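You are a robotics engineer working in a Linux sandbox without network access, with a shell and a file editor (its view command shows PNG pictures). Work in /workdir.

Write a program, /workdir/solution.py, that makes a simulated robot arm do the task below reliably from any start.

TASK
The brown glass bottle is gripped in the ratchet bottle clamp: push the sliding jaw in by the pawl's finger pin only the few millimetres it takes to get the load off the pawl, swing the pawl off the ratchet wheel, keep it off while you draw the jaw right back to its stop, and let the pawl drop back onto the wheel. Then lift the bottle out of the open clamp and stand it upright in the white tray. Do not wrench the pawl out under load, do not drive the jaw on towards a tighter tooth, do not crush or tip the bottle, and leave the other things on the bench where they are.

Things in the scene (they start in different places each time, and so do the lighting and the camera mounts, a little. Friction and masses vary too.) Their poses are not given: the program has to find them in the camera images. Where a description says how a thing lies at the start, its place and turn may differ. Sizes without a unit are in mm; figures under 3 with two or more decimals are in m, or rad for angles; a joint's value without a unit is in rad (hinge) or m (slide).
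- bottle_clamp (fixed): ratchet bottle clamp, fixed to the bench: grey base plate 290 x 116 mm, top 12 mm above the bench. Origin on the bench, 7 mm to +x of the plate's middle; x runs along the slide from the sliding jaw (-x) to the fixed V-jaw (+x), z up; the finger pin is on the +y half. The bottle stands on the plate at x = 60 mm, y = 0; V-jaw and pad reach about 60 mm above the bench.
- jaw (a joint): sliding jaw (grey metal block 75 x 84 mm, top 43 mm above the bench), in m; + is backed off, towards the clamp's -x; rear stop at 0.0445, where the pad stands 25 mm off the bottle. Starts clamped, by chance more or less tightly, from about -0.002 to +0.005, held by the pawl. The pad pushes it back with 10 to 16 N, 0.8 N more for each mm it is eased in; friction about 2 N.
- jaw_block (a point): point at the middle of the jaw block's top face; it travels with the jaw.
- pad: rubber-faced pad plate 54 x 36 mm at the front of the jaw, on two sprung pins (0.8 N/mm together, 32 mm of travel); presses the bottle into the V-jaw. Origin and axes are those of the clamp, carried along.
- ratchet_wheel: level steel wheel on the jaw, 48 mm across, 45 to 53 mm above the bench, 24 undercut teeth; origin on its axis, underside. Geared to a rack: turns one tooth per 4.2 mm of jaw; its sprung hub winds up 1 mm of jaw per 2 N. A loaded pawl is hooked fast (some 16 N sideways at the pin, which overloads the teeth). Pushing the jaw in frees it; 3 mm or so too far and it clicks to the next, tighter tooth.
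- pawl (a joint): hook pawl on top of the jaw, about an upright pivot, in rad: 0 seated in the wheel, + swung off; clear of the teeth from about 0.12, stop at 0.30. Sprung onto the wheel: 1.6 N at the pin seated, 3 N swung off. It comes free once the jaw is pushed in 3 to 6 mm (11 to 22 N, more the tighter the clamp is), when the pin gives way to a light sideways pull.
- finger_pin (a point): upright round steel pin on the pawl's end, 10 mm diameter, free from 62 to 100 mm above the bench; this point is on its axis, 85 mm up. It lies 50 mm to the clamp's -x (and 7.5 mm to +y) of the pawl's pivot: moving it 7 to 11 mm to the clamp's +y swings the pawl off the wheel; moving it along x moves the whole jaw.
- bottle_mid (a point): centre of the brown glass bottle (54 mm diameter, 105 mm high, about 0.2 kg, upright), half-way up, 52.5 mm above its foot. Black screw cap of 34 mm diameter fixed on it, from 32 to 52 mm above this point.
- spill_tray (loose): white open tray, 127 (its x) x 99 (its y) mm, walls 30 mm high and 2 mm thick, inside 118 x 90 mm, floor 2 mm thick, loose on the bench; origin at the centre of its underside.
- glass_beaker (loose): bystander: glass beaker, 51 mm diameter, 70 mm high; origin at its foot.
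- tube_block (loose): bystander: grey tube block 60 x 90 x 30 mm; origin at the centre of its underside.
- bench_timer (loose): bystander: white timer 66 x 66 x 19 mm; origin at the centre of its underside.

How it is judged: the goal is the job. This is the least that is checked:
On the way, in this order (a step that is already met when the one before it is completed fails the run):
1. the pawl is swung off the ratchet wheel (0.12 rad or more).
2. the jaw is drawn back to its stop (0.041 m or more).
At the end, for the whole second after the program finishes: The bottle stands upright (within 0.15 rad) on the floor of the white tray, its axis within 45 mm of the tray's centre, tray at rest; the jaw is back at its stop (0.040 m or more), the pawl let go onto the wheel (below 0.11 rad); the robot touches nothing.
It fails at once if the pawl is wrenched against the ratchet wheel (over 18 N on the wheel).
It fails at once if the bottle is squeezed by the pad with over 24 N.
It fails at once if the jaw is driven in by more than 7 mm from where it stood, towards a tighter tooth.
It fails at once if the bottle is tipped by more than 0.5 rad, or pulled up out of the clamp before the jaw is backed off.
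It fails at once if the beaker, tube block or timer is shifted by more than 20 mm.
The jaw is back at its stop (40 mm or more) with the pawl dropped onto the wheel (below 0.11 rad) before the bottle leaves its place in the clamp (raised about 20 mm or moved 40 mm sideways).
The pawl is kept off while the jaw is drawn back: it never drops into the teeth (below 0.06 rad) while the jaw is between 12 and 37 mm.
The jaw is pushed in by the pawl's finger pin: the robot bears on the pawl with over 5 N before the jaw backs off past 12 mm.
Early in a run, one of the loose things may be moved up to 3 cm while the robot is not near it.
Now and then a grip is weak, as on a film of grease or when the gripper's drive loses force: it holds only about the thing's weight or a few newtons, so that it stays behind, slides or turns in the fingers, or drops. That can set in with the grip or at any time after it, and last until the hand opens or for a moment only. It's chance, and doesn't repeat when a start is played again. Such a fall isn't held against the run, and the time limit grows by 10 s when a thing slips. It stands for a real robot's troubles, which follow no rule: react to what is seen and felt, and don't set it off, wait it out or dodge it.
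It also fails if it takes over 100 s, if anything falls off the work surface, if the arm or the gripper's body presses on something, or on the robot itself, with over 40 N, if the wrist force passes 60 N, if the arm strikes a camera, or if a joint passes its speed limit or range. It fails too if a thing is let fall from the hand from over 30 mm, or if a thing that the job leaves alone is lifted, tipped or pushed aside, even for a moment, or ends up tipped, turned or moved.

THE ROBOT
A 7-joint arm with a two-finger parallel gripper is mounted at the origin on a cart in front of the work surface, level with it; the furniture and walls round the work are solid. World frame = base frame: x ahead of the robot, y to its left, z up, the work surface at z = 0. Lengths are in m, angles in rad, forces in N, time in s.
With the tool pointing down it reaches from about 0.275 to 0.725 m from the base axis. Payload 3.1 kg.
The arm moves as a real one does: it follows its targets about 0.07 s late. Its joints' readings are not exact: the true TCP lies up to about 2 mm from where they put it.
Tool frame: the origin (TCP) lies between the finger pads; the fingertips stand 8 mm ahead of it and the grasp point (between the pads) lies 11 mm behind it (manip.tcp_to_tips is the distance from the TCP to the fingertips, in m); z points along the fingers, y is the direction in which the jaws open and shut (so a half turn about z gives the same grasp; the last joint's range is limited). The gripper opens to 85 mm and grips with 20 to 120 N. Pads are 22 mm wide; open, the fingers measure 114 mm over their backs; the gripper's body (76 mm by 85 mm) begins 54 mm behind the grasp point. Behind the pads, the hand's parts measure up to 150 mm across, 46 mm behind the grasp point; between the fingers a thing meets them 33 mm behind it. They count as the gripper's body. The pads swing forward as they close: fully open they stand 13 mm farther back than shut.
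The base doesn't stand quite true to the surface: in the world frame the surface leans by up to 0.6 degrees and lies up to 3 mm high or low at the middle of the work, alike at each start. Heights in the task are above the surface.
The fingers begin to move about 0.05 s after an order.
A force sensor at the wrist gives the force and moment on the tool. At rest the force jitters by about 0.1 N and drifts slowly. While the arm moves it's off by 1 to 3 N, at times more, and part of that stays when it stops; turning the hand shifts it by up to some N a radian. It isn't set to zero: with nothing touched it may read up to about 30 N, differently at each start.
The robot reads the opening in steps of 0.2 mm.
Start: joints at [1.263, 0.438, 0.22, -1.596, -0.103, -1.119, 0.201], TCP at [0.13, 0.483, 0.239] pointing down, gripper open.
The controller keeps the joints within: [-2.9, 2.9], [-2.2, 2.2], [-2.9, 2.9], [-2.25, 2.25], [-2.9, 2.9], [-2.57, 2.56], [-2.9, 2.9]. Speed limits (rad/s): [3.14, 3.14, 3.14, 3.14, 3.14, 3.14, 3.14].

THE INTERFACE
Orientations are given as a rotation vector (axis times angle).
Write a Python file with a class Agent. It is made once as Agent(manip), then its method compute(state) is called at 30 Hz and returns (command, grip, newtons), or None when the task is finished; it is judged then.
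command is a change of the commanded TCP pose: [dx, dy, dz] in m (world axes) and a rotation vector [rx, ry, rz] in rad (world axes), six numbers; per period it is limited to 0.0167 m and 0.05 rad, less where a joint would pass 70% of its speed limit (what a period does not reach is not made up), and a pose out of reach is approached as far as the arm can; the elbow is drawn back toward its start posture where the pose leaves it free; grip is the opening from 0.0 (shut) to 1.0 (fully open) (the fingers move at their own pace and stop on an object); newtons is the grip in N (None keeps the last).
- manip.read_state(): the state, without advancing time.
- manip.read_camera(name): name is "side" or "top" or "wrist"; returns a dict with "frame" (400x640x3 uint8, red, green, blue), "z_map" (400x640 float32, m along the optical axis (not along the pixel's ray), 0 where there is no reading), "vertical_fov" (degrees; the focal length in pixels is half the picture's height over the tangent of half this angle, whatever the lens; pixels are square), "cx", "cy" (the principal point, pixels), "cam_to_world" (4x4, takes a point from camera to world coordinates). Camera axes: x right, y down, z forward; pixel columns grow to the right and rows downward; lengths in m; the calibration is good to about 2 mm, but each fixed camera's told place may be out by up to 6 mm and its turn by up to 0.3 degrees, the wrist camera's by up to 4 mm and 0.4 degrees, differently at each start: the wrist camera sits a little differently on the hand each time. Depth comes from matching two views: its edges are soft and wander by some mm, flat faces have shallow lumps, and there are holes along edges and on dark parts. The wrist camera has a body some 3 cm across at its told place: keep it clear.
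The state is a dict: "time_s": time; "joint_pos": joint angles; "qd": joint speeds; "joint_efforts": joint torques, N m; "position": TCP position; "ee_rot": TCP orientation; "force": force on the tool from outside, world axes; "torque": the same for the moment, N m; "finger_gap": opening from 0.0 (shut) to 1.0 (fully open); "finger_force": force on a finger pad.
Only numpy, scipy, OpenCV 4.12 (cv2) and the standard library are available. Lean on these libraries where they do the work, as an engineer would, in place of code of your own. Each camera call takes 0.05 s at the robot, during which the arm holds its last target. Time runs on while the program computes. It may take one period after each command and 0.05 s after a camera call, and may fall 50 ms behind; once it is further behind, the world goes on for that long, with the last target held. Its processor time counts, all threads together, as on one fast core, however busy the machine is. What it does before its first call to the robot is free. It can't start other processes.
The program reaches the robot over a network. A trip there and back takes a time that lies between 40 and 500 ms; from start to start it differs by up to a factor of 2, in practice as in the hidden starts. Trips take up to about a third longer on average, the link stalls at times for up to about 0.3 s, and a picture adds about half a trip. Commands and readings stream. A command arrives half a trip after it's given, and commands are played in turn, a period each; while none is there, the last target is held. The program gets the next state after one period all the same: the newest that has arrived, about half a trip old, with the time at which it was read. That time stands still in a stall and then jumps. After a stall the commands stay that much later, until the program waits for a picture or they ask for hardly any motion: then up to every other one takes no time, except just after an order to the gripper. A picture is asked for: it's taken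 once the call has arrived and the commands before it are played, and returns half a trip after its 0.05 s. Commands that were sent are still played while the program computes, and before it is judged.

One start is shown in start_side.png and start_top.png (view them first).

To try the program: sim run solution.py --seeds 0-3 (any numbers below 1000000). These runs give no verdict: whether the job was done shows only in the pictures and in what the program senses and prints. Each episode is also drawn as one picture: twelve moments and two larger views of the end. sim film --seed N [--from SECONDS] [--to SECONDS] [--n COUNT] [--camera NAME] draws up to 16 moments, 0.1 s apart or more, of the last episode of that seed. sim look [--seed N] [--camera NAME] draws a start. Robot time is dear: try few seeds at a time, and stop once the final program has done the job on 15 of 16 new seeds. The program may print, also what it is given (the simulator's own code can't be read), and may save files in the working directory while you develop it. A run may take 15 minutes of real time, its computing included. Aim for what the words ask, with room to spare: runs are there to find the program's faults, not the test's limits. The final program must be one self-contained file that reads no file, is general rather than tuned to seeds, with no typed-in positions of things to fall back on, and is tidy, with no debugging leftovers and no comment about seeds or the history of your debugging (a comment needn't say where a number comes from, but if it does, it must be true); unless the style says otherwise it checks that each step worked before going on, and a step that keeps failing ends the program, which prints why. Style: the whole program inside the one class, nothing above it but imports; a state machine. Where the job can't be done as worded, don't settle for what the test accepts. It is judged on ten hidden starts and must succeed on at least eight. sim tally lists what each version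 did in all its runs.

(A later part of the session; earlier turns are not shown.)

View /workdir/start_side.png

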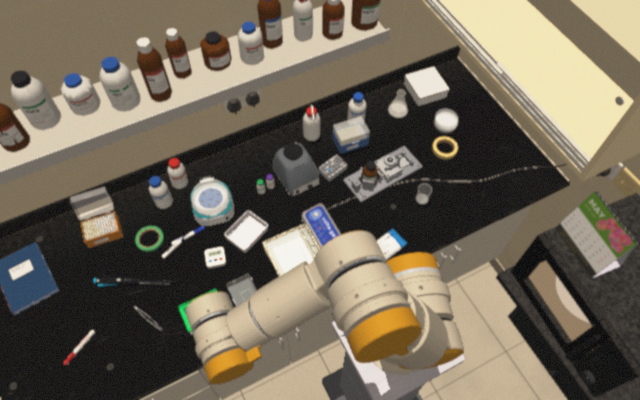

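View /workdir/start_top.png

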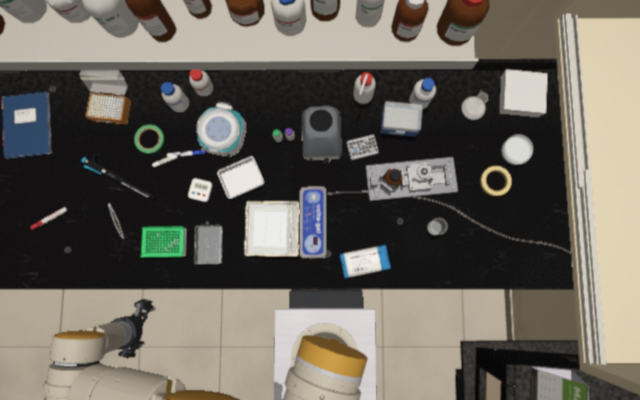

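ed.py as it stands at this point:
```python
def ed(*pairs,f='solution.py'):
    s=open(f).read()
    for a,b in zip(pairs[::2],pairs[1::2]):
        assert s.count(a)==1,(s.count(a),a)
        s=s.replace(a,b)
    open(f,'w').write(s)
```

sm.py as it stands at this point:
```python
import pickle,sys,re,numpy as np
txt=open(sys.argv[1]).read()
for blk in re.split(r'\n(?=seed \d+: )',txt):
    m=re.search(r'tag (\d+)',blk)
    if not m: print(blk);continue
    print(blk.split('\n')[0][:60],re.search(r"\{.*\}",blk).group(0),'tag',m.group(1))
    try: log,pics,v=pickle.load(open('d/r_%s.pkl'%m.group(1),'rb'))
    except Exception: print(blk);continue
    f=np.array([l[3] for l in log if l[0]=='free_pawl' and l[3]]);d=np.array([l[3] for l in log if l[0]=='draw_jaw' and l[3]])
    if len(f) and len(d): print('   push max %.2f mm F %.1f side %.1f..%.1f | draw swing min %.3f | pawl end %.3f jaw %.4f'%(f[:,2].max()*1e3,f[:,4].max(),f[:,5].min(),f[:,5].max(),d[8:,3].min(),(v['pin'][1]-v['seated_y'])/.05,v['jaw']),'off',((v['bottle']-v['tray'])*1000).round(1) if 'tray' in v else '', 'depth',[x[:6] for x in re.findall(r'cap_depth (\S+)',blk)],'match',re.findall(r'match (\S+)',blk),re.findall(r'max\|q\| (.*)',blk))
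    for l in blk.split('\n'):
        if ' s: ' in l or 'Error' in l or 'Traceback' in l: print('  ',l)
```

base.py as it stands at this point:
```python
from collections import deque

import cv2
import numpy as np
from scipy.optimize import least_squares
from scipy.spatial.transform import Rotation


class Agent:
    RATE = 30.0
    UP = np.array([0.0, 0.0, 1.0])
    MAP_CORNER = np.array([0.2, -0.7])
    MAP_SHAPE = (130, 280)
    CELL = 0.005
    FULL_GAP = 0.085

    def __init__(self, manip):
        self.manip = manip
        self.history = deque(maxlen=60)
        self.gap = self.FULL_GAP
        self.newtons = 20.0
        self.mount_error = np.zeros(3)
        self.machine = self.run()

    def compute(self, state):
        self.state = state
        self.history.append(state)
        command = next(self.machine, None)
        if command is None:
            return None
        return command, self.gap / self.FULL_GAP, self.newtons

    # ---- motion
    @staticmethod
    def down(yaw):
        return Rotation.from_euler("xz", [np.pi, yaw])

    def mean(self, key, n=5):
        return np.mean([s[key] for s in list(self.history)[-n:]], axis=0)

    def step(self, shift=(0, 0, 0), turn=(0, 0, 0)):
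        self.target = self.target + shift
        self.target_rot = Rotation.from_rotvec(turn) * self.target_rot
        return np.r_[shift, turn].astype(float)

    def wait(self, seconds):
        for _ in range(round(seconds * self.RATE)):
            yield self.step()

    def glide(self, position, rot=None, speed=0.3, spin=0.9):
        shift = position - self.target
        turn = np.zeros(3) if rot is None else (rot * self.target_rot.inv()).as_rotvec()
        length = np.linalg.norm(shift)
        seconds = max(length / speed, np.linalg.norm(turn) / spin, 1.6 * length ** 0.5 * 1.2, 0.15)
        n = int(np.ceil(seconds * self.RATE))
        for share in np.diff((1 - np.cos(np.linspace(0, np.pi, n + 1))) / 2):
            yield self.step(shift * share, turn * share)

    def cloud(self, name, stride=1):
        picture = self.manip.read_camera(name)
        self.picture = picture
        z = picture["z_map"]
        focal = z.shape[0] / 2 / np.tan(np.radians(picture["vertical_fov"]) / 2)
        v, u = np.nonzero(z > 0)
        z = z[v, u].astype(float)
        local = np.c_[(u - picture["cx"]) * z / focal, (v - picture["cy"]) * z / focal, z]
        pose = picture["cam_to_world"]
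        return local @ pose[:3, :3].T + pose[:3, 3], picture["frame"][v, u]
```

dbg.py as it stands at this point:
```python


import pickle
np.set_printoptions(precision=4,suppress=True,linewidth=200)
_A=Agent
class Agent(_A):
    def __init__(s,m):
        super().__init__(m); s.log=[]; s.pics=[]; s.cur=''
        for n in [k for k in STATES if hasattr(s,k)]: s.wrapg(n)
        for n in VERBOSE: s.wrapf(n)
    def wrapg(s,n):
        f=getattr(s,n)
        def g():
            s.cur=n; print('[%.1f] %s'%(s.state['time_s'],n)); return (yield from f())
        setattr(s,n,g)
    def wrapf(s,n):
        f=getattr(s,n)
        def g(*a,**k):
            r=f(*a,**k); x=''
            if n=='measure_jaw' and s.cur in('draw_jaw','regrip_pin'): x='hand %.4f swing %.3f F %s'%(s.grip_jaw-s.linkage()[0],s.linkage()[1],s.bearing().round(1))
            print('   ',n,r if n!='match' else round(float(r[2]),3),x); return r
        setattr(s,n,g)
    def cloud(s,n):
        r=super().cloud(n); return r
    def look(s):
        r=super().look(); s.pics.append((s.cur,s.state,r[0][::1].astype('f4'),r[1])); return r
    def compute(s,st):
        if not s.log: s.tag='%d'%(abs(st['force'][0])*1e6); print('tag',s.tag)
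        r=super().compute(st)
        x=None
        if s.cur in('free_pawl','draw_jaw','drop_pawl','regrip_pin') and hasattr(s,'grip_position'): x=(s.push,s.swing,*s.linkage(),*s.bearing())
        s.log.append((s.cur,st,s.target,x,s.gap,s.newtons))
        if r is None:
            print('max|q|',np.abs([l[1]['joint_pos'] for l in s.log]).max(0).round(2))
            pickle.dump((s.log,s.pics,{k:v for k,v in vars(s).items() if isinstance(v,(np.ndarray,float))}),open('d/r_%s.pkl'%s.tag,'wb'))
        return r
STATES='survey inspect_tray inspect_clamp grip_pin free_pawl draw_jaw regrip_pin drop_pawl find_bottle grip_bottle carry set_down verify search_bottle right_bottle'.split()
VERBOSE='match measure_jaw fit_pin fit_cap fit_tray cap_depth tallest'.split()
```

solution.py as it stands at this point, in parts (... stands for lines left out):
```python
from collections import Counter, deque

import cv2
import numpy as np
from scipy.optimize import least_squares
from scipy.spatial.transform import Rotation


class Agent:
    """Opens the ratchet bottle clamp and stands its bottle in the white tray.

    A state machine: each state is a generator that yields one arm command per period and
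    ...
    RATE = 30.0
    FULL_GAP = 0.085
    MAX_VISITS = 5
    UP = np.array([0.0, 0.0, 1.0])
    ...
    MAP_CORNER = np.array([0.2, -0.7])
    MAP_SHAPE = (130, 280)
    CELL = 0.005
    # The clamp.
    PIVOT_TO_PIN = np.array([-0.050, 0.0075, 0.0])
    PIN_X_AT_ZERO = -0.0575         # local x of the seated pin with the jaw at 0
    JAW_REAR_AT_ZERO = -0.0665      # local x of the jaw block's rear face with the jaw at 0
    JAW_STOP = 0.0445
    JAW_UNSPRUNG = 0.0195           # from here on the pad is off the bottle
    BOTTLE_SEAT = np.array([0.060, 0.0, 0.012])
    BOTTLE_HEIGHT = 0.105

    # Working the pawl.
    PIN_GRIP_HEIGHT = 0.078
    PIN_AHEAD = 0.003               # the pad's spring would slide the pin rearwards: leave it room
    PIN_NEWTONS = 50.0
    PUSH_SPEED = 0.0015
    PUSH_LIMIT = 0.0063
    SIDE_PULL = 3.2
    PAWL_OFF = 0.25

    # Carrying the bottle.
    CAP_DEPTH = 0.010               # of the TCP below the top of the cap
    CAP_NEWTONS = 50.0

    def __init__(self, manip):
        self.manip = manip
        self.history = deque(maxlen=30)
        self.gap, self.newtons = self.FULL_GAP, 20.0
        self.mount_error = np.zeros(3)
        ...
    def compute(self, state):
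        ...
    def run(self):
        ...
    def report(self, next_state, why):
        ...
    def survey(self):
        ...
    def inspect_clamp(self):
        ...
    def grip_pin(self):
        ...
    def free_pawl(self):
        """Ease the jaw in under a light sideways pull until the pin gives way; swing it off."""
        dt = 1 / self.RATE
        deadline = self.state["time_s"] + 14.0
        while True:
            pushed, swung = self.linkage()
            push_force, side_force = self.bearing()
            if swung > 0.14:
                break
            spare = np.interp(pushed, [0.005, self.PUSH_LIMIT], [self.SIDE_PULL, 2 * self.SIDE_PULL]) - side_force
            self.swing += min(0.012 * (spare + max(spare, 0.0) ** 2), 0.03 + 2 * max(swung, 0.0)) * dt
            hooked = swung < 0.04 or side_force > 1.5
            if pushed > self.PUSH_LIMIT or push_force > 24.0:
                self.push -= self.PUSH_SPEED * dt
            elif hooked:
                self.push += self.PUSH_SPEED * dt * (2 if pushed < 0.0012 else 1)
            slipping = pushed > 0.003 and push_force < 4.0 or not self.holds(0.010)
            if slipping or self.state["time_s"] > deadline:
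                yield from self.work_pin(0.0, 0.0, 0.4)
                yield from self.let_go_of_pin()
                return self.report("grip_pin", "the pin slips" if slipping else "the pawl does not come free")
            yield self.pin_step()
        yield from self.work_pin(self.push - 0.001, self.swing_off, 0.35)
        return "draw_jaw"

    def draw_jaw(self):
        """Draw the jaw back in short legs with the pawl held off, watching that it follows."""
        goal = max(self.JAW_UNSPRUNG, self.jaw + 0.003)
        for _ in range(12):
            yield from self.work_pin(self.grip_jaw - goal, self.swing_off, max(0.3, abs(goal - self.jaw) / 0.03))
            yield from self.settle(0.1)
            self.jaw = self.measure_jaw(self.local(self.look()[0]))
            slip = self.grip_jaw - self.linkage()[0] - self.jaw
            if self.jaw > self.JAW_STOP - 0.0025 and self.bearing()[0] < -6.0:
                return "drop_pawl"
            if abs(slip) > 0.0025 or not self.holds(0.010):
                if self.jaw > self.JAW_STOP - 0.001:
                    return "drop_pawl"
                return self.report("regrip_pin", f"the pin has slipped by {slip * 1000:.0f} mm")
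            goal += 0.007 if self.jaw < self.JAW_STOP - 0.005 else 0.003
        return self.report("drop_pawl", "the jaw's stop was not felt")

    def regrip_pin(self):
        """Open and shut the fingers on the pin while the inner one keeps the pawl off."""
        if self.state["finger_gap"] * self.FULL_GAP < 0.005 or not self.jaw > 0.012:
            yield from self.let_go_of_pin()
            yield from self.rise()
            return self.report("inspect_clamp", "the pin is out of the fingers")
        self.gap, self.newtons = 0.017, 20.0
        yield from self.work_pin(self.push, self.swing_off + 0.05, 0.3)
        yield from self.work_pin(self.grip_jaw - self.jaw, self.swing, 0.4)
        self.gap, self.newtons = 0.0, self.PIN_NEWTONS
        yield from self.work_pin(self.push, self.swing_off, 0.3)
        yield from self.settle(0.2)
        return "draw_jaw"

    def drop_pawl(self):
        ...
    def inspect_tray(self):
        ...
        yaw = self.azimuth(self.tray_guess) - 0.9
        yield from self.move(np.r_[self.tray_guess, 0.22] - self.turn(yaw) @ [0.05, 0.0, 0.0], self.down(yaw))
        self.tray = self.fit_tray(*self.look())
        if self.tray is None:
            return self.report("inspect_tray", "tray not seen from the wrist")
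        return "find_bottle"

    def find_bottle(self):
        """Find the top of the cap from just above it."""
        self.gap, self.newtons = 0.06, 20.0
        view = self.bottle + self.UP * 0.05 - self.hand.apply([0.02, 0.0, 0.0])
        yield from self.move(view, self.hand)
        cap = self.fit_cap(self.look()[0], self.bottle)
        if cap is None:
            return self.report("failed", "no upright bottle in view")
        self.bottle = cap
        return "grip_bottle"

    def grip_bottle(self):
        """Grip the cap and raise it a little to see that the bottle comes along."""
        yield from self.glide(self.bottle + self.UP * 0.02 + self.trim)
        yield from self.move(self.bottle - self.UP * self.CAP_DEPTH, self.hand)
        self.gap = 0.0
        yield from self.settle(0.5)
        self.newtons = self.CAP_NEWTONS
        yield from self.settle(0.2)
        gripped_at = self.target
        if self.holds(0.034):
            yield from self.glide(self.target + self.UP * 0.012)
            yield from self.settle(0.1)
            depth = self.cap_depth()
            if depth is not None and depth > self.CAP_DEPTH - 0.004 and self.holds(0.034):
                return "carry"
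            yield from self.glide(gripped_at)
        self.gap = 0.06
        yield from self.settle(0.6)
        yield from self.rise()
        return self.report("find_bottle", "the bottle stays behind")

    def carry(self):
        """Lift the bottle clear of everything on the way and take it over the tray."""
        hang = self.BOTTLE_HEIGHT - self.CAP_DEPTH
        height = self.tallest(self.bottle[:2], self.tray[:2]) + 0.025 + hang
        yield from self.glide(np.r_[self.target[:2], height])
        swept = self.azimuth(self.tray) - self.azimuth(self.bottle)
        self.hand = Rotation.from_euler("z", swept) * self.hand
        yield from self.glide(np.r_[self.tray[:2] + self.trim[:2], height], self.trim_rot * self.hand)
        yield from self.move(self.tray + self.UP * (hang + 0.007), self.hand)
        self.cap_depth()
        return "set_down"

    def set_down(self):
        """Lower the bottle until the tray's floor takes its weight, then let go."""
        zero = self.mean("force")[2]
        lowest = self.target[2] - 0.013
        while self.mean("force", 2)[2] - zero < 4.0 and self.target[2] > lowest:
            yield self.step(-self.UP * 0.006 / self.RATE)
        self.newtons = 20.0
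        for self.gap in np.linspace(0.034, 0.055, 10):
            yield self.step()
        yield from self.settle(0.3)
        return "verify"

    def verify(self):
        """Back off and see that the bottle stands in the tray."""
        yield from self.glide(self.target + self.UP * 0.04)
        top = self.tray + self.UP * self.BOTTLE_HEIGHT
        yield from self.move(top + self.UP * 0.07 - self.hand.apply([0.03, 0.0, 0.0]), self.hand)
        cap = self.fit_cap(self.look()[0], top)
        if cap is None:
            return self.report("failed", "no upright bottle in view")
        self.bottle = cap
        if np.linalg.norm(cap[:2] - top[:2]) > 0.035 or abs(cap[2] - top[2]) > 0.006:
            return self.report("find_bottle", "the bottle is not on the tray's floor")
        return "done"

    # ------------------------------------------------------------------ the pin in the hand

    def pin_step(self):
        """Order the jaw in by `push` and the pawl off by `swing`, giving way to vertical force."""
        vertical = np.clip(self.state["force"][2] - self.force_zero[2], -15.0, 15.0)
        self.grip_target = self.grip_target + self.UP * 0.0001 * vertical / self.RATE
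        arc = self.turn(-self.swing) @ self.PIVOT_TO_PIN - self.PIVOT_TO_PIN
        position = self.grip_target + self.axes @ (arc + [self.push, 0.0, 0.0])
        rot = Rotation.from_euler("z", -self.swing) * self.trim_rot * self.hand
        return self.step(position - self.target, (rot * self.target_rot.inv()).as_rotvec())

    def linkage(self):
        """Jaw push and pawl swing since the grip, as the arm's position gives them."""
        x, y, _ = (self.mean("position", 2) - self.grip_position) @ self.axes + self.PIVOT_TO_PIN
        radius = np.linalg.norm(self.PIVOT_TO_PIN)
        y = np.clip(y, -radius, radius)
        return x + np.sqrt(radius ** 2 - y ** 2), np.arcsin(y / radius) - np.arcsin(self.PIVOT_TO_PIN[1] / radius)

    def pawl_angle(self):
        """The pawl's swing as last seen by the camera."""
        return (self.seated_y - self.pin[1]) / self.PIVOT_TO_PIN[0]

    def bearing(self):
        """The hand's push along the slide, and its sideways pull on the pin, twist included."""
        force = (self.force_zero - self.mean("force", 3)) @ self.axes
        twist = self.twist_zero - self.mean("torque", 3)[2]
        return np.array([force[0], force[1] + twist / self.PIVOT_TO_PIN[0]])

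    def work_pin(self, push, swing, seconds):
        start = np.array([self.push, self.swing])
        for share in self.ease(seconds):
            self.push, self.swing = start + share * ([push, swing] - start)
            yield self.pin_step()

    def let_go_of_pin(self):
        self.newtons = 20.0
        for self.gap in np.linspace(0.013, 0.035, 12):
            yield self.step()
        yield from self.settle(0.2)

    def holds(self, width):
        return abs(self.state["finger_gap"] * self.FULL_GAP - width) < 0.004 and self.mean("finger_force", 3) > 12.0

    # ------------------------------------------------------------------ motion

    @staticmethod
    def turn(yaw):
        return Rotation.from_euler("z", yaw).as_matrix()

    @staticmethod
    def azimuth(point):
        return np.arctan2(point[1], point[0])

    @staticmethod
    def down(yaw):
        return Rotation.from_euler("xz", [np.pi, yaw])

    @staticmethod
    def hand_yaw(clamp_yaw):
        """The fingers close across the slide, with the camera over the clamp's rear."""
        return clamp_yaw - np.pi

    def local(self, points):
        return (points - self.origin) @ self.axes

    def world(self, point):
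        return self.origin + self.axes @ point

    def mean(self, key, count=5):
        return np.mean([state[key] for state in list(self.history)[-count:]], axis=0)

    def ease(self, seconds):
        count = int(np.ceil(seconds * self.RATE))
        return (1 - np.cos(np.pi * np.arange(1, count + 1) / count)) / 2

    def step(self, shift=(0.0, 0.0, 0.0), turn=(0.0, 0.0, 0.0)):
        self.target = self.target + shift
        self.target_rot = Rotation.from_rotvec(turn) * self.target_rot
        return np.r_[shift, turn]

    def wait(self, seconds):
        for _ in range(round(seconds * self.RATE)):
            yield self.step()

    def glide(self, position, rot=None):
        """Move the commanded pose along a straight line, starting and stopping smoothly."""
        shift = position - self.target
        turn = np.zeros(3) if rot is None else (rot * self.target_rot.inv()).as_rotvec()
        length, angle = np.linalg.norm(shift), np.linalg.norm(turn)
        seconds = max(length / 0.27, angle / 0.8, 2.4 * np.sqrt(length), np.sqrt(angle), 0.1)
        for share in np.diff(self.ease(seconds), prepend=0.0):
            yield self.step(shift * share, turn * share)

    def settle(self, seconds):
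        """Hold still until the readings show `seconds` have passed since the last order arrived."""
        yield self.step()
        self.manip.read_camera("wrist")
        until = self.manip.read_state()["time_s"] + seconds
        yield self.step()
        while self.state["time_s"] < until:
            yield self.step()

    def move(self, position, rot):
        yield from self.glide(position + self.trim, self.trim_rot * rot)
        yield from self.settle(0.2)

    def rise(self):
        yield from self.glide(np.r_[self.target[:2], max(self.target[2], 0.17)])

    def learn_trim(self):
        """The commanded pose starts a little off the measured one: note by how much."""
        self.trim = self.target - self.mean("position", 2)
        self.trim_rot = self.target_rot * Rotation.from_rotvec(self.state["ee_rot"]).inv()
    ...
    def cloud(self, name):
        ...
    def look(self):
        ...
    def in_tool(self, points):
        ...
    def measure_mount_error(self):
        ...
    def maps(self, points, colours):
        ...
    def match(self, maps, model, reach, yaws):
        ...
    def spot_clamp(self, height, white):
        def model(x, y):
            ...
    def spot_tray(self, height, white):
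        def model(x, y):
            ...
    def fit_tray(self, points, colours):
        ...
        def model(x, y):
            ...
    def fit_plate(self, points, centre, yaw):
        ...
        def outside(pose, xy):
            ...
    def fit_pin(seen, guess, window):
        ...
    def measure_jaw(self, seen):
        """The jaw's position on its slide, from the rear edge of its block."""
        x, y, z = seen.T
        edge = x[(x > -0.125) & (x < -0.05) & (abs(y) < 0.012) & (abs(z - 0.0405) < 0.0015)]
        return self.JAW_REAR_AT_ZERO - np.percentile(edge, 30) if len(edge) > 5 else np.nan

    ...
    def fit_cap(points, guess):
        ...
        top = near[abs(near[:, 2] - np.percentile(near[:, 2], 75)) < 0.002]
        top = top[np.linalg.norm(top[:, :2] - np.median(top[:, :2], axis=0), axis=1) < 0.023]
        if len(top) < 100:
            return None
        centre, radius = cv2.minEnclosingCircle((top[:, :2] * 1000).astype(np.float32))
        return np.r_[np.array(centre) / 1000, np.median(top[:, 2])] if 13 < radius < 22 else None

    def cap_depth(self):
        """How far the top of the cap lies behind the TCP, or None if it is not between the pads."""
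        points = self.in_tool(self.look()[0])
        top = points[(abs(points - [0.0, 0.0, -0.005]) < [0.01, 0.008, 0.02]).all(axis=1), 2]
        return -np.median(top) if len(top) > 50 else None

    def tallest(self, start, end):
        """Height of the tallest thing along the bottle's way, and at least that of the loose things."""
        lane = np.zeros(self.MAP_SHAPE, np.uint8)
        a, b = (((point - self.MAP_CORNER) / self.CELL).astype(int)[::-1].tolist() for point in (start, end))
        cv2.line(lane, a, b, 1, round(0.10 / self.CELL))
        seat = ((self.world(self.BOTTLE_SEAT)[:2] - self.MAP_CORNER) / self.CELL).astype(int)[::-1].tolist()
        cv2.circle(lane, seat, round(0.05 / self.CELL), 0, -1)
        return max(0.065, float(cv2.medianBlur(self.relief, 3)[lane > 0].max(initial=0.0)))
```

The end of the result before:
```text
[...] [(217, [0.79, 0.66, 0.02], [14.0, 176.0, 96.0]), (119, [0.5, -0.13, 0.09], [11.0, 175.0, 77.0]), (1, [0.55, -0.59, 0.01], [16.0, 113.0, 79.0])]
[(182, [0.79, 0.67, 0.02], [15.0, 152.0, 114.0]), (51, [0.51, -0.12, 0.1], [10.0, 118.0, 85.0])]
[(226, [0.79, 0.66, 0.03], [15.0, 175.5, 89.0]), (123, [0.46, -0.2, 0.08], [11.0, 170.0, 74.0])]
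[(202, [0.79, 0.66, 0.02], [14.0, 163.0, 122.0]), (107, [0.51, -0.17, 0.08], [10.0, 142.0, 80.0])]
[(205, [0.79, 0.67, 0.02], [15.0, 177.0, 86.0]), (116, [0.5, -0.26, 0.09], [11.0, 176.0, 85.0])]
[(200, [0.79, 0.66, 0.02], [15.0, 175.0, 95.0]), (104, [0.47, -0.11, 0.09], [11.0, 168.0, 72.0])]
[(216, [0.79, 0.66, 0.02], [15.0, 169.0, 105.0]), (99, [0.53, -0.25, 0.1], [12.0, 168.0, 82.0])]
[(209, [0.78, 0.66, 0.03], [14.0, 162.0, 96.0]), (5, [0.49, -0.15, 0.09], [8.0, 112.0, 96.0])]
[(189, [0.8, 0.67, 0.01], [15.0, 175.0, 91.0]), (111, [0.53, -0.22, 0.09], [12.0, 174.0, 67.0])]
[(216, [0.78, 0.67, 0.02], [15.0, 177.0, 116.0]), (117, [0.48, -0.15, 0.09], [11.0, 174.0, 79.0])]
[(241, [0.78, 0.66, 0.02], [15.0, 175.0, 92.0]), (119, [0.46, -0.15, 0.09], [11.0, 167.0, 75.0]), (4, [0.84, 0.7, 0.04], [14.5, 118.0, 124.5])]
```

```bash
cd /workdir; python3 - <<'E'
from ed import ed
s=open('solution.py').read()
def between(a,b): i=s.index(a); return s[i:s.index(b,i)]
ed(between("    def find_bottle","    # ------------------------------------------------------------------ the pin in"),'''    def find_bottle(self):
        """Find the top of the cap from just above where it is expected."""
        self.gap, self.newtons = 0.06, 20.0
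        cap = yield from self.look_for_cap(self.bottle)
        if cap is None:
            return self.report("search_bottle", "no upright bottle where it was expected")
        self.bottle = cap
        return "grip_bottle"

    def grip_bottle(self):
        """Grip the cap and raise it a little to see that the bottle comes along."""
        self.cap_above_tcp = self.CAP_DEPTH
        yield from self.glide(self.bottle + self.UP * 0.02 + self.trim)
        yield from self.move(self.bottle - self.UP * self.CAP_DEPTH, self.hand)
        if (yield from self.close_on_cap(self.CAP_NEWTONS)):
            yield from self.glide(self.target + self.UP * 0.012)
            yield from self.settle(0.1)
            self.measure_cap_in_hand()
            if self.cap_above_tcp > self.CAP_DEPTH - 0.005 and self.holds(self.CAP_WIDTH):
                return "carry"
            yield from self.lower_onto(self.bottle[2] - self.BOTTLE_HEIGHT)
        yield from self.let_go_of_bottle()
        return self.report("find_bottle", "the grip on the cap is weak")

    def carry(self):
        """Lift the bottle clear of everything on the way and take it over the tray."""
        height = self.tallest(self.bottle, self.tray) + 0.025 + self.hang()
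        swept = Rotation.from_euler("z", self.azimuth(self.tray) - self.azimuth(self.bottle))
        self.hand = swept * self.hand
        legs = [(np.r_[self.target[:2], height], None),
                (np.r_[self.tray[:2] + self.trim[:2], height], self.trim_rot * self.hand),
                (self.tray + self.trim + self.UP * (self.hang() + 0.02), None)]
        for position, rot in legs:
            for command in self.glide(position, rot):
                yield command
                if self.opening() < self.CAP_WIDTH - 0.006:
                    yield from self.brake(command)
                    return self.report("search_bottle", "the bottle has slipped out of the hand")
        yield from self.settle(0.1)
        return "set_down"

    def set_down(self):
        """Stand the bottle on the tray's floor and let go."""
        self.measure_cap_in_hand()
        yield from self.lower_onto(self.tray[2])
        yield from self.let_go_of_bottle()
        return "verify"

    def verify(self):
        """See from above that the bottle stands on the tray's floor, near its middle."""
        top = self.tray + self.UP * self.BOTTLE_HEIGHT
        if self.tilted():
            self.hand = self.down(self.azimuth(top))
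        cap = yield from self.look_for_cap(top)
        if cap is None:
            return self.report("search_bottle", "no upright bottle in the tray")
        self.bottle = cap
        if np.linalg.norm(cap[:2] - top[:2]) > 0.035 or abs(cap[2] - top[2]) > 0.005:
            return self.report("grip_bottle", "the bottle is not on the tray's floor")
        return "done"

    def search_bottle(self):
        """After a fall: get out of the overhead camera's way, find the bottle and how it lies."""
        self.gap, self.newtons = self.FULL_GAP, 20.0
        yield from self.rise(0.22)
        aside = np.clip(self.azimuth(self.target) + 1.0, 0.9, 1.2)
        yield from self.move(self.turn(aside) @ [0.48, 0.0, 0.24], self.down(aside - 0.4))
        self.learn_trim()
        spot = self.spot_bottle(*self.cloud("top"))
        if spot is None:
            return self.report("failed", "the bottle is nowhere within reach")
        self.hand = self.down(self.azimuth(spot) - 0.4)
        yield from self.move(np.r_[spot[:2], 0.21] - self.hand.apply([0.06, 0.0, 0.0]), self.hand)
        fit = self.fit_bottle(*self.look(), spot)
        if fit is None:
            return self.report("search_bottle", "the bottle's shape is not recognised")
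        self.bottle, self.bottle_axis = fit
        return "find_bottle" if self.bottle_axis[2] > 0.98 else "right_bottle"

    def right_bottle(self):
        """Take a lying bottle by its cap with the hand aslant, lift it and turn it upright."""
        radial = self.azimuth(self.bottle)
        fallen = np.arccos(self.bottle_axis[2])
        heading = (self.azimuth(self.bottle_axis) - radial + np.pi) % (2 * np.pi) - np.pi
        # The tool's x points towards the cap's end, unless the last joint cannot turn that far.
        sense = 1 if abs(heading) < 2.3 else -1
        yaw = radial + heading + (0.0 if sense > 0 else np.pi)
        self.hand = self.down(yaw, sense * 0.4 * fallen)
        self.gap, self.cap_above_tcp = 0.055, 0.005
        grip = self.bottle - self.bottle_axis * self.cap_above_tcp
        yield from self.move(np.r_[grip[:2], 0.2], self.down(radial + np.sin(yaw - radial)))
        yield from self.move(grip - self.hand.apply([0.0, 0.0, 0.06]), self.hand)
        miss = grip - self.hand.apply([0.0, 0.0, 0.06]) - self.mean("position", 2)
        if np.linalg.norm(miss) > 0.008:
            return self.report("failed", "the fallen bottle is out of reach")
        zero = self.mean("force")
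        for command in self.glide(grip + self.trim + miss, speed=0.04):
            yield command
            if np.linalg.norm(self.mean("force", 2) - zero) > 10.0:
                break
        yield from self.settle(0.2)
        if not (yield from self.close_on_cap(1.6 * self.CAP_NEWTONS)):
            yield from self.let_go_of_bottle()
            return self.report("search_bottle", "no firm grip on the fallen bottle")
        yield from self.rise(0.21)
        yield from self.glide(self.target, self.trim_rot * self.down(radial))
        # Upright, the hand leans the other way: keep it on the robot's side or the less cluttered flank.
        flanks = [self.turn(self.azimuth(self.tray) + side) @ [0.2, 0.0, 0.0] for side in (1.9, -1.9)]
        flank = 1.9 if self.tallest(self.tray, self.tray + flanks[0]) <= self.tallest(self.tray, self.tray + flanks[1]) else -1.9
        self.hand = self.down(radial + (0.0 if sense > 0 else flank), -sense * 0.6 * fallen)
        yield from self.glide(self.target, self.trim_rot * self.hand)
        return "carry"

    # ------------------------------------------------------------------ the bottle in the hand

    def hang(self):
        """How far the bottle's foot is below the TCP."""
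        return self.BOTTLE_HEIGHT - self.cap_above_tcp

    def tilted(self):
        return self.hand.apply(self.UP)[2] > -0.999

    def look_for_cap(self, expected):
        yield from self.move(expected + self.UP * 0.06 - self.hand.apply([0.025, 0.0, 0.0]), self.hand)
        return self.fit_cap(self.look()[0], expected)

    def close_on_cap(self, newtons):
        self.gap = 0.0
        yield from self.settle(0.45)
        self.newtons = newtons
        yield from self.settle(0.15)
        return self.holds(self.CAP_WIDTH)

    def measure_cap_in_hand(self):
        """Update how far the bottle has slid down between the pads."""
        if not self.tilted():
            points = self.in_tool(self.look()[0])
            top = points[(abs(points) < [0.01, 0.008, 0.022]).all(axis=1), 2]
            if len(top) > 50:
                self.cap_above_tcp = -np.median(top)

    def lower_onto(self, surface):
        """Go down until the surface takes the bottle's weight, or just past where it should."""
        drop = self.mean("position", 2)[2] - self.hang() - surface
        if drop > 0.006:
            yield from self.glide(self.target - self.UP * (drop - 0.005))
            yield from self.wait(0.3)
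        zero = self.mean("force")[2]
        for _ in range(round((min(drop, 0.005) + 0.004) / 0.006 * self.RATE)):
            if self.mean("force", 2)[2] - zero > 4.0:
                break
            yield self.step(-self.UP * 0.006 / self.RATE)

    def let_go_of_bottle(self):
        self.newtons = 20.0
        for self.gap in np.linspace(self.CAP_WIDTH, 0.06, 12):
            yield self.step()
        yield from self.settle(0.2)
        yield from self.glide(self.target - self.hand.apply([0.0, 0.0, 0.05]))

    def opening(self):
        return self.state["finger_gap"] * self.FULL_GAP

    def holds(self, width):
        return abs(self.opening() - width) < 0.004 and self.mean("finger_force", 3) > 12.0

''',
between('''    def holds(self, width):''',"    # ------------------------------------------------------------------ motion"),'',
'''    CAP_NEWTONS''' + ' = 50.0','''    CAP_WIDTH = 0.034
    CAP_NEWTONS = 50.0''',
'''    def down(yaw):
        return Rotation.from_euler("xz", [np.pi, yaw])''','''    def down(yaw, lean=0.0):
        """The hand pointing down with its x towards `yaw`, the wrist leaning that way by `lean`."""
        return Rotation.from_euler("xyz", [np.pi, lean, yaw])''',
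'''    def glide(self, position, rot=None):''','''    def brake(self, command):
        for share in np.linspace(1.0, 0.0, 8):
            yield self.step(command[:3] * share, command[3:] * share)

    def glide(self, position, rot=None, speed=0.27):''',
'length / 0.27','length / speed',
'''    def rise(self):
        yield from self.glide(np.r_[self.target[:2], max(self.target[2], 0.17)])''','''    def rise(self, height=0.17):
        yield from self.glide(np.r_[self.target[:2], max(self.target[2], height)])''',
between('''        x, y, z = seen.T
        edge''','''    @staticmethod
    def fit_cap'''),'''        strip = seen[(abs(seen - [-0.0875, 0.004, 0.03]) < [0.0425, 0.012, 0.03]).all(axis=1)]
        if len(strip) < 200:
            return np.nan
        x, _, z = strip[strip[:, 0].argsort()].T
        step = x[np.cumsum(np.where(z > 0.04, -1, 1)).argmax()]
        face = x[(abs(x - step) < 0.004) & (abs(z - 0.0405) < 0.0015)]
        return self.JAW_REAR_AT_ZERO - (np.percentile(face, 30) if len(face) > 5 else step)

''',
between("    def cap_depth","    def tallest"),'''    @staticmethod
    def brown(colours):
        return cv2.inRange(cv2.cvtColor(colours[None], cv2.COLOR_RGB2HSV), (4, 70, 20), (13, 255, 170))[0] > 0

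    def spot_bottle(self, points, colours):
        """Middle of the densest patch of brown glass within reach."""
        reach = np.linalg.norm(points[:, :2], axis=1)
        glass = points[self.brown(colours) & (reach < 0.78) & (points[:, 0] > self.MAP_CORNER[0])
                       & (abs(points[:, 2] - 0.09) < 0.08)]
        if len(glass) < 10:
            return None
        close = cdist(glass, glass) < 0.04
        return np.median(glass[close[close.sum(axis=1).argmax()]], axis=0)

    def fit_bottle(self, points, colours, spot):
        """Top of the cap and the foot-to-cap axis, from the bottle's outline fitted to its brown glass."""
        glass = points[self.brown(colours) & (np.linalg.norm(points - spot, axis=1) < 0.1)]
        if len(glass) < 150:
            return None
        glass = glass[::len(glass) // 500 + 1]

        def axis_of(pose):
            return Rotation.from_rotvec([pose[3], pose[4], 0.0]).apply(self.UP)

        def misfit(pose):
            offset, axis = glass - pose[:3], axis_of(pose)
            along = offset @ axis + self.BOTTLE_HEIGHT / 2
            radius = np.linalg.norm(np.cross(offset, axis), axis=1)
            beyond = np.clip(along, 0.0, self.OUTLINE[0][-1]) - along
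            return np.r_[radius - np.interp(along, *self.OUTLINE), beyond]

        middle = glass.mean(axis=0) - self.UP * 0.018
        starts = [(0.0, 0.0)] + [(1.5 * np.cos(a), 1.5 * np.sin(a)) for a in np.arange(8) * np.pi / 4]
        fit = min((least_squares(misfit, [*middle, *start], x_scale=[1, 1, 1, 20, 20], loss="soft_l1",
                                 f_scale=0.001, max_nfev=30) for start in starts), key=lambda fit: fit.cost)
        if np.median(abs(fit.fun[:len(glass)])) > 0.0015:
            return None
        return fit.x[:3] + axis_of(fit.x) * self.BOTTLE_HEIGHT / 2, axis_of(fit.x)

''',
'''((point - self.MAP_CORNER)''','''((point[:2] - self.MAP_CORNER)''',
'''    BOTTLE_HEIGHT = 0.105
''','''    BOTTLE_HEIGHT = 0.105
    OUTLINE = ([0.068, 0.077, 0.085], [0.027, 0.0235, 0.017])   # the shoulder: heights and radii
''',
'''from scipy.spatial.transform''','''from scipy.spatial.distance import cdist
from scipy.spatial.transform''',
'''if self.state["finger_gap"] * self.FULL_GAP < 0.005''','if self.opening() < 0.005',
# pawl work
'''        deadline = self.state["time_s"] + 14.0
''','''        deadline = self.state["time_s"] + 15.0
        loaded = self.grip_jaw < 0.01
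''',
'''            spare = np.interp(pushed, [0.005, self.PUSH_LIMIT], [self.SIDE_PULL, 2 * self.SIDE_PULL]) - side_force
''','''            firmer = np.interp(pushed, [0.005, self.PUSH_LIMIT], [1.0, 2.0]) if loaded else 2.0
            spare = self.SIDE_PULL * firmer - side_force
''',
'''slipping = pushed > 0.003 and push_force < 4.0 or not self.holds(0.010)''','''slipping = (loaded and pushed > 0.003 and push_force < 4.0) or not self.holds(0.010)''',
'''                if self.jaw > self.JAW_STOP - 0.001:
''','''                if min(self.jaw, self.jaw + slip) > self.JAW_STOP - 0.0015:
''')
d=open('dbg.py').read()
d=d.replace("fit_tray cap_depth tallest","fit_tray measure_cap_in_hand tallest spot_bottle fit_bottle").replace("            print('   ',n,r if","            if n=='measure_cap_in_hand': n2='cap_depth';print('   ',n2,s.cap_above_tcp);return r\n            print('   ',n,r if")
d=d.replace("s.pics.append((s.cur,s.state,r[0][::1].astype('f4'),r[1]))","s.pics.append((s.cur,s.state,r[0].astype('f2' if 0 else 'f4'),r[1])) if s.cur in ('search_bottle','inspect_tray','verify','regrip_pin') else 0")
open('dbg.py','w').write(d)
E
cat > x.py <<'E'

_B=Agent
class Agent(_B):
    """test only: opens the fingers once during the carry, to stand in for a slip"""
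    n=0
    def compute(s,st):
        r=super().compute(st)
        if s.cur=='carry':
            s.n+=1
            if not hasattr(s,'at'): s.at=DROP[int(s.tag)%len(DROP)]; print('drop at',s.at)
        if r and hasattr(s,'at') and s.at<=s.n<s.at+4 and s.cur=='carry': return r[0],0.5,r[2]
        return r
DROP=[30,38,46,54]
E
rm d/r_*; cat solution.py dbg.py x.py > dev2.py; sim run dev2.py --seeds 10,13,14,15 > o.txt; python3 sm.py o.txt; grep -E "drop at|_bottle [^-]|drawn" o.txt
```

```text
seed 10: stopped at 44.73 s: the force at the wrist passed 6 {'wrist_N': 66.88, 'joint_speed': 0.7} tag 2885752
seed 10: stopped at 44.73 s: the force at the wrist passed 60 N (44.73 s, 0.7 s of it while the program computed)
  peaks (forces smoothed over 0.04 s; joint_speed as a share of its limit): {'wrist_N': 66.88, 'joint_speed': 0.7}
  printed:
    tag 2885752
    [0.0] survey
        match 0.158 
        match 0.039 
    [2.9] inspect_clamp
        fit_pin [-0.0573  0.0182] 
    [4.9] grip_pin
        fit_pin [-0.0564  0.0185] 
        fit_pin [-0.0566  0.019 ] 
        measure_jaw -0.00033185770414781435 
    [9.6] free_pawl
    [17.8] draw_jaw
        measure_jaw 0.02002963140790237 hand 0.0200 swing 0.225 F [-0.3  4.8]
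        measure_jaw 0.0254925751265669 hand 0.0256 swing 0.218 F [-0.9  4.9]
        measure_jaw 0.03245546688424146 hand 0.0326 swing 0.220 F [-1.2  4.9]
        measure_jaw 0.03950765667695953 hand 0.0395 swing 0.221 F [-0.9  5. ]
        measure_jaw 0.041881332779923855 hand 0.0420 swing 0.222 F [-1.4  5. ]
        measure_jaw 0.042956675549378986 hand 0.0432 swing 0.212 F [-7.6  7.3]
    [22.6] drop_pawl
        measure_jaw 0.04292712328594858 
        fit_pin [-0.0989  0.0232] 
    [25.4] inspect_tray
        match 0.041 
        match 0.138 
        fit_tray [0.5825 0.2175 0.0019] 
    [28.3] find_bottle
        fit_cap [ 0.5306 -0.1842  0.1201] 
    [30.6] grip_bottle
        cap_depth 0.009633785930514217
    [33.9] carry
        tallest 0.065 
    drop at 30
    35.7 s: the bottle has slipped out of the hand -> search_bottle
    [35.7] search_bottle
        spot_bottle [ 0.5818 -0.0481  0.0452] 
        fit_bottle (array([ 0.5327, -0.0181,  0.0268]), array([-0.8519,  0.5235, -0.0128])) 
    [41.8] right_bottle
seed 13: stopped at 42.74 s: the arm or the gripper's body p {'wrist_N': 14.6, 'joint_speed': 0.47} tag 2184557
seed 13: stopped at 42.74 s: the arm or the gripper's body pressed on something with over 40 N (arm wrist2 on reagent_shelf_c1) (42.74 s, 0.89 s of it while the program computed)
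  peaks (forces smoothed over 0.04 s; joint_speed as a share of its limit): {'wrist_N': 14.6, 'joint_speed': 0.47}
  printed:
    tag 2184557
    [0.0] survey
        match 0.21 
        match 0.048 
    [3.0] inspect_clamp
        fit_pin [-0.0602  0.0178] 
    [5.1] grip_pin
        fit_pin [-0.0599  0.0173] 
        fit_pin [-0.0595  0.0177] 
        measure_jaw 0.0027572598852451946 
    [10.1] free_pawl
    [16.7] draw_jaw
        measure_jaw 0.019815499743998766 hand 0.0199 swing 0.240 F [-0.8  5.5]
        measure_jaw 0.025308962858029957 hand 0.0258 swing 0.230 F [-1.4  5.4]
        measure_jaw 0.032505198117116677 hand 0.0328 swing 0.232 F [-1.3  5.6]
        measure_jaw 0.03939735961298532 hand 0.0398 swing 0.233 F [-1.4  5.5]
        measure_jaw 0.04288545433441053 hand 0.0435 swing 0.217 F [-9.7  8.5]
    [20.9] drop_pawl
        measure_jaw 0.04305955077413179 
        fit_pin [-0.0989  0.0219] 
    [24.3] inspect_tray
        match 0.046 
        match 0.141 
        fit_tray [0.5825 0.1725 0.0032] 
    [27.0] find_bottle
        fit_cap [ 0.5184 -0.1343  0.1201] 
    [29.3] grip_bottle
        cap_depth 0.008964862880546789
    [32.6] carry
        tallest 0.065 
    drop at 38
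    34.7 s: the bottle has slipped out of the hand -> search_bottle
    [34.7] search_bottle
        spot_bottle [0.5882 0.0841 0.0464] 
        fit_bottle (array([0.6809, 0.1118, 0.0266]), array([ 0.9604,  0.278 , -0.017 ])) 
    [40.7] right_bottle
seed 14: stopped at 45.08 s: the arm or the gripper's body p {'wrist_N': 16.42, 'joint_speed': 0.65} tag 5513985
seed 14: stopped at 45.08 s: the arm or the gripper's body pressed on something with over 40 N (arm wrist2 on reagent_shelf_c1) (45.08 s, 0.88 s of it while the program computed)
  peaks (forces smoothed over 0.04 s; joint_speed as a share of its limit): {'wrist_N': 16.42, 'joint_speed': 0.65}
  printed:
    tag 5513985
    [0.0] survey
        match 0.16 
        match 0.033 
    [3.1] inspect_clamp
        fit_pin [-0.0574  0.0184] 
    [4.9] grip_pin
        fit_pin [-0.0573  0.0187] 
        fit_pin [-0.0573  0.0189] 
        measure_jaw 0.0002801568627625872 
    [10.2] free_pawl
    [17.1] draw_jaw
        measure_jaw 0.020340451516380906 hand 0.0203 swing 0.225 F [-1.1  3.5]
        measure_jaw 0.02716905449617628 hand 0.0271 swing 0.224 F [-1.4  3.5]
        measure_jaw 0.03411619417899536 hand 0.0340 swing 0.225 F [-1.4  3.6]
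        measure_jaw 0.04111057274197501 hand 0.0411 swing 0.226 F [-1.5  3.7]
        measure_jaw 0.043681652159488285 hand 0.0436 swing 0.225 F [-1.7  3.9]
        measure_jaw 0.043754979999972216 hand 0.0440 swing 0.215 F [-8.5  6. ]
    [22.8] drop_pawl
        measure_jaw 0.0438718243332968 
        fit_pin [-0.0996  0.0232] 
    [25.8] inspect_tray
        match 0.037 
        match 0.143 
        fit_tray [0.5975 0.2475 0.0025] 
    [29.0] find_bottle
        fit_cap [ 0.4962 -0.172   0.1204] 
    [31.6] grip_bottle
        cap_depth 0.00887391005402027
    [35.1] carry
        tallest 0.065 
    drop at 38
    37.3 s: the bottle has slipped out of the hand -> search_bottle
    [37.3] search_bottle
        spot_bottle [0.5746 0.0122 0.0676] 
        fit_bottle (array([0.6358, 0.0249, 0.0756]), array([0.8334, 0.2436, 0.496 ])) 
    [43.0] right_bottle
seed 15: ran (46.44 s, 0.84 s of it while the program comput {'wrist_N': 15.68, 'joint_speed': 0.73} tag 1924527
   push max 4.95 mm F 15.2 side -3.2..3.7 | draw swing min 0.228 | pawl end 0.092 jaw 0.0439 off [45.1 64.1 45.6] depth ['0.0096'] match ['0.194', '0.054', '0.067', '0.138'] ['[1.26 1.32 1.71 1.84 1.66 2.09 1.89]']
       36.2 s: the bottle has slipped out of the hand -> search_bottle
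       45.1 s: the fallen bottle is out of reach -> failed
       45.1 s: failed
    drop at 30
        spot_bottle [ 0.5818 -0.0481  0.0452] 
        fit_bottle (array([ 0.5327, -0.0181,  0.0268]), array([-0.8519,  0.5235, -0.0128])) 
    drop at 38
        spot_bottle [0.5882 0.0841 0.0464] 
        fit_bottle (array([0.6809, 0.1118, 0.0266]), array([ 0.9604,  0.278 , -0.017 ])) 
    drop at 38
        spot_bottle [0.5746 0.0122 0.0676] 
        fit_bottle (array([0.6358, 0.0249, 0.0756]), array([0.8334, 0.2436, 0.496 ])) 
    drop at 54
        spot_bottle [0.6399 0.2584 0.0605] 
        fit_bottle (array([0.6576, 0.2866, 0.0471]), array([0.4444, 0.8745, 0.1943])) 
seed 10 drawn, picture: /workdir/pics/film_37_10.png
seed 13 drawn, picture: /workdir/pics/film_37_13.png
seed 14 drawn, picture: /workdir/pics/film_37_14.png
seed 15 drawn, picture: /workdir/pics/film_37_15.png
```

View /workdir/pics/film_37_10.png

View /workdir/pics/film_37_15.png

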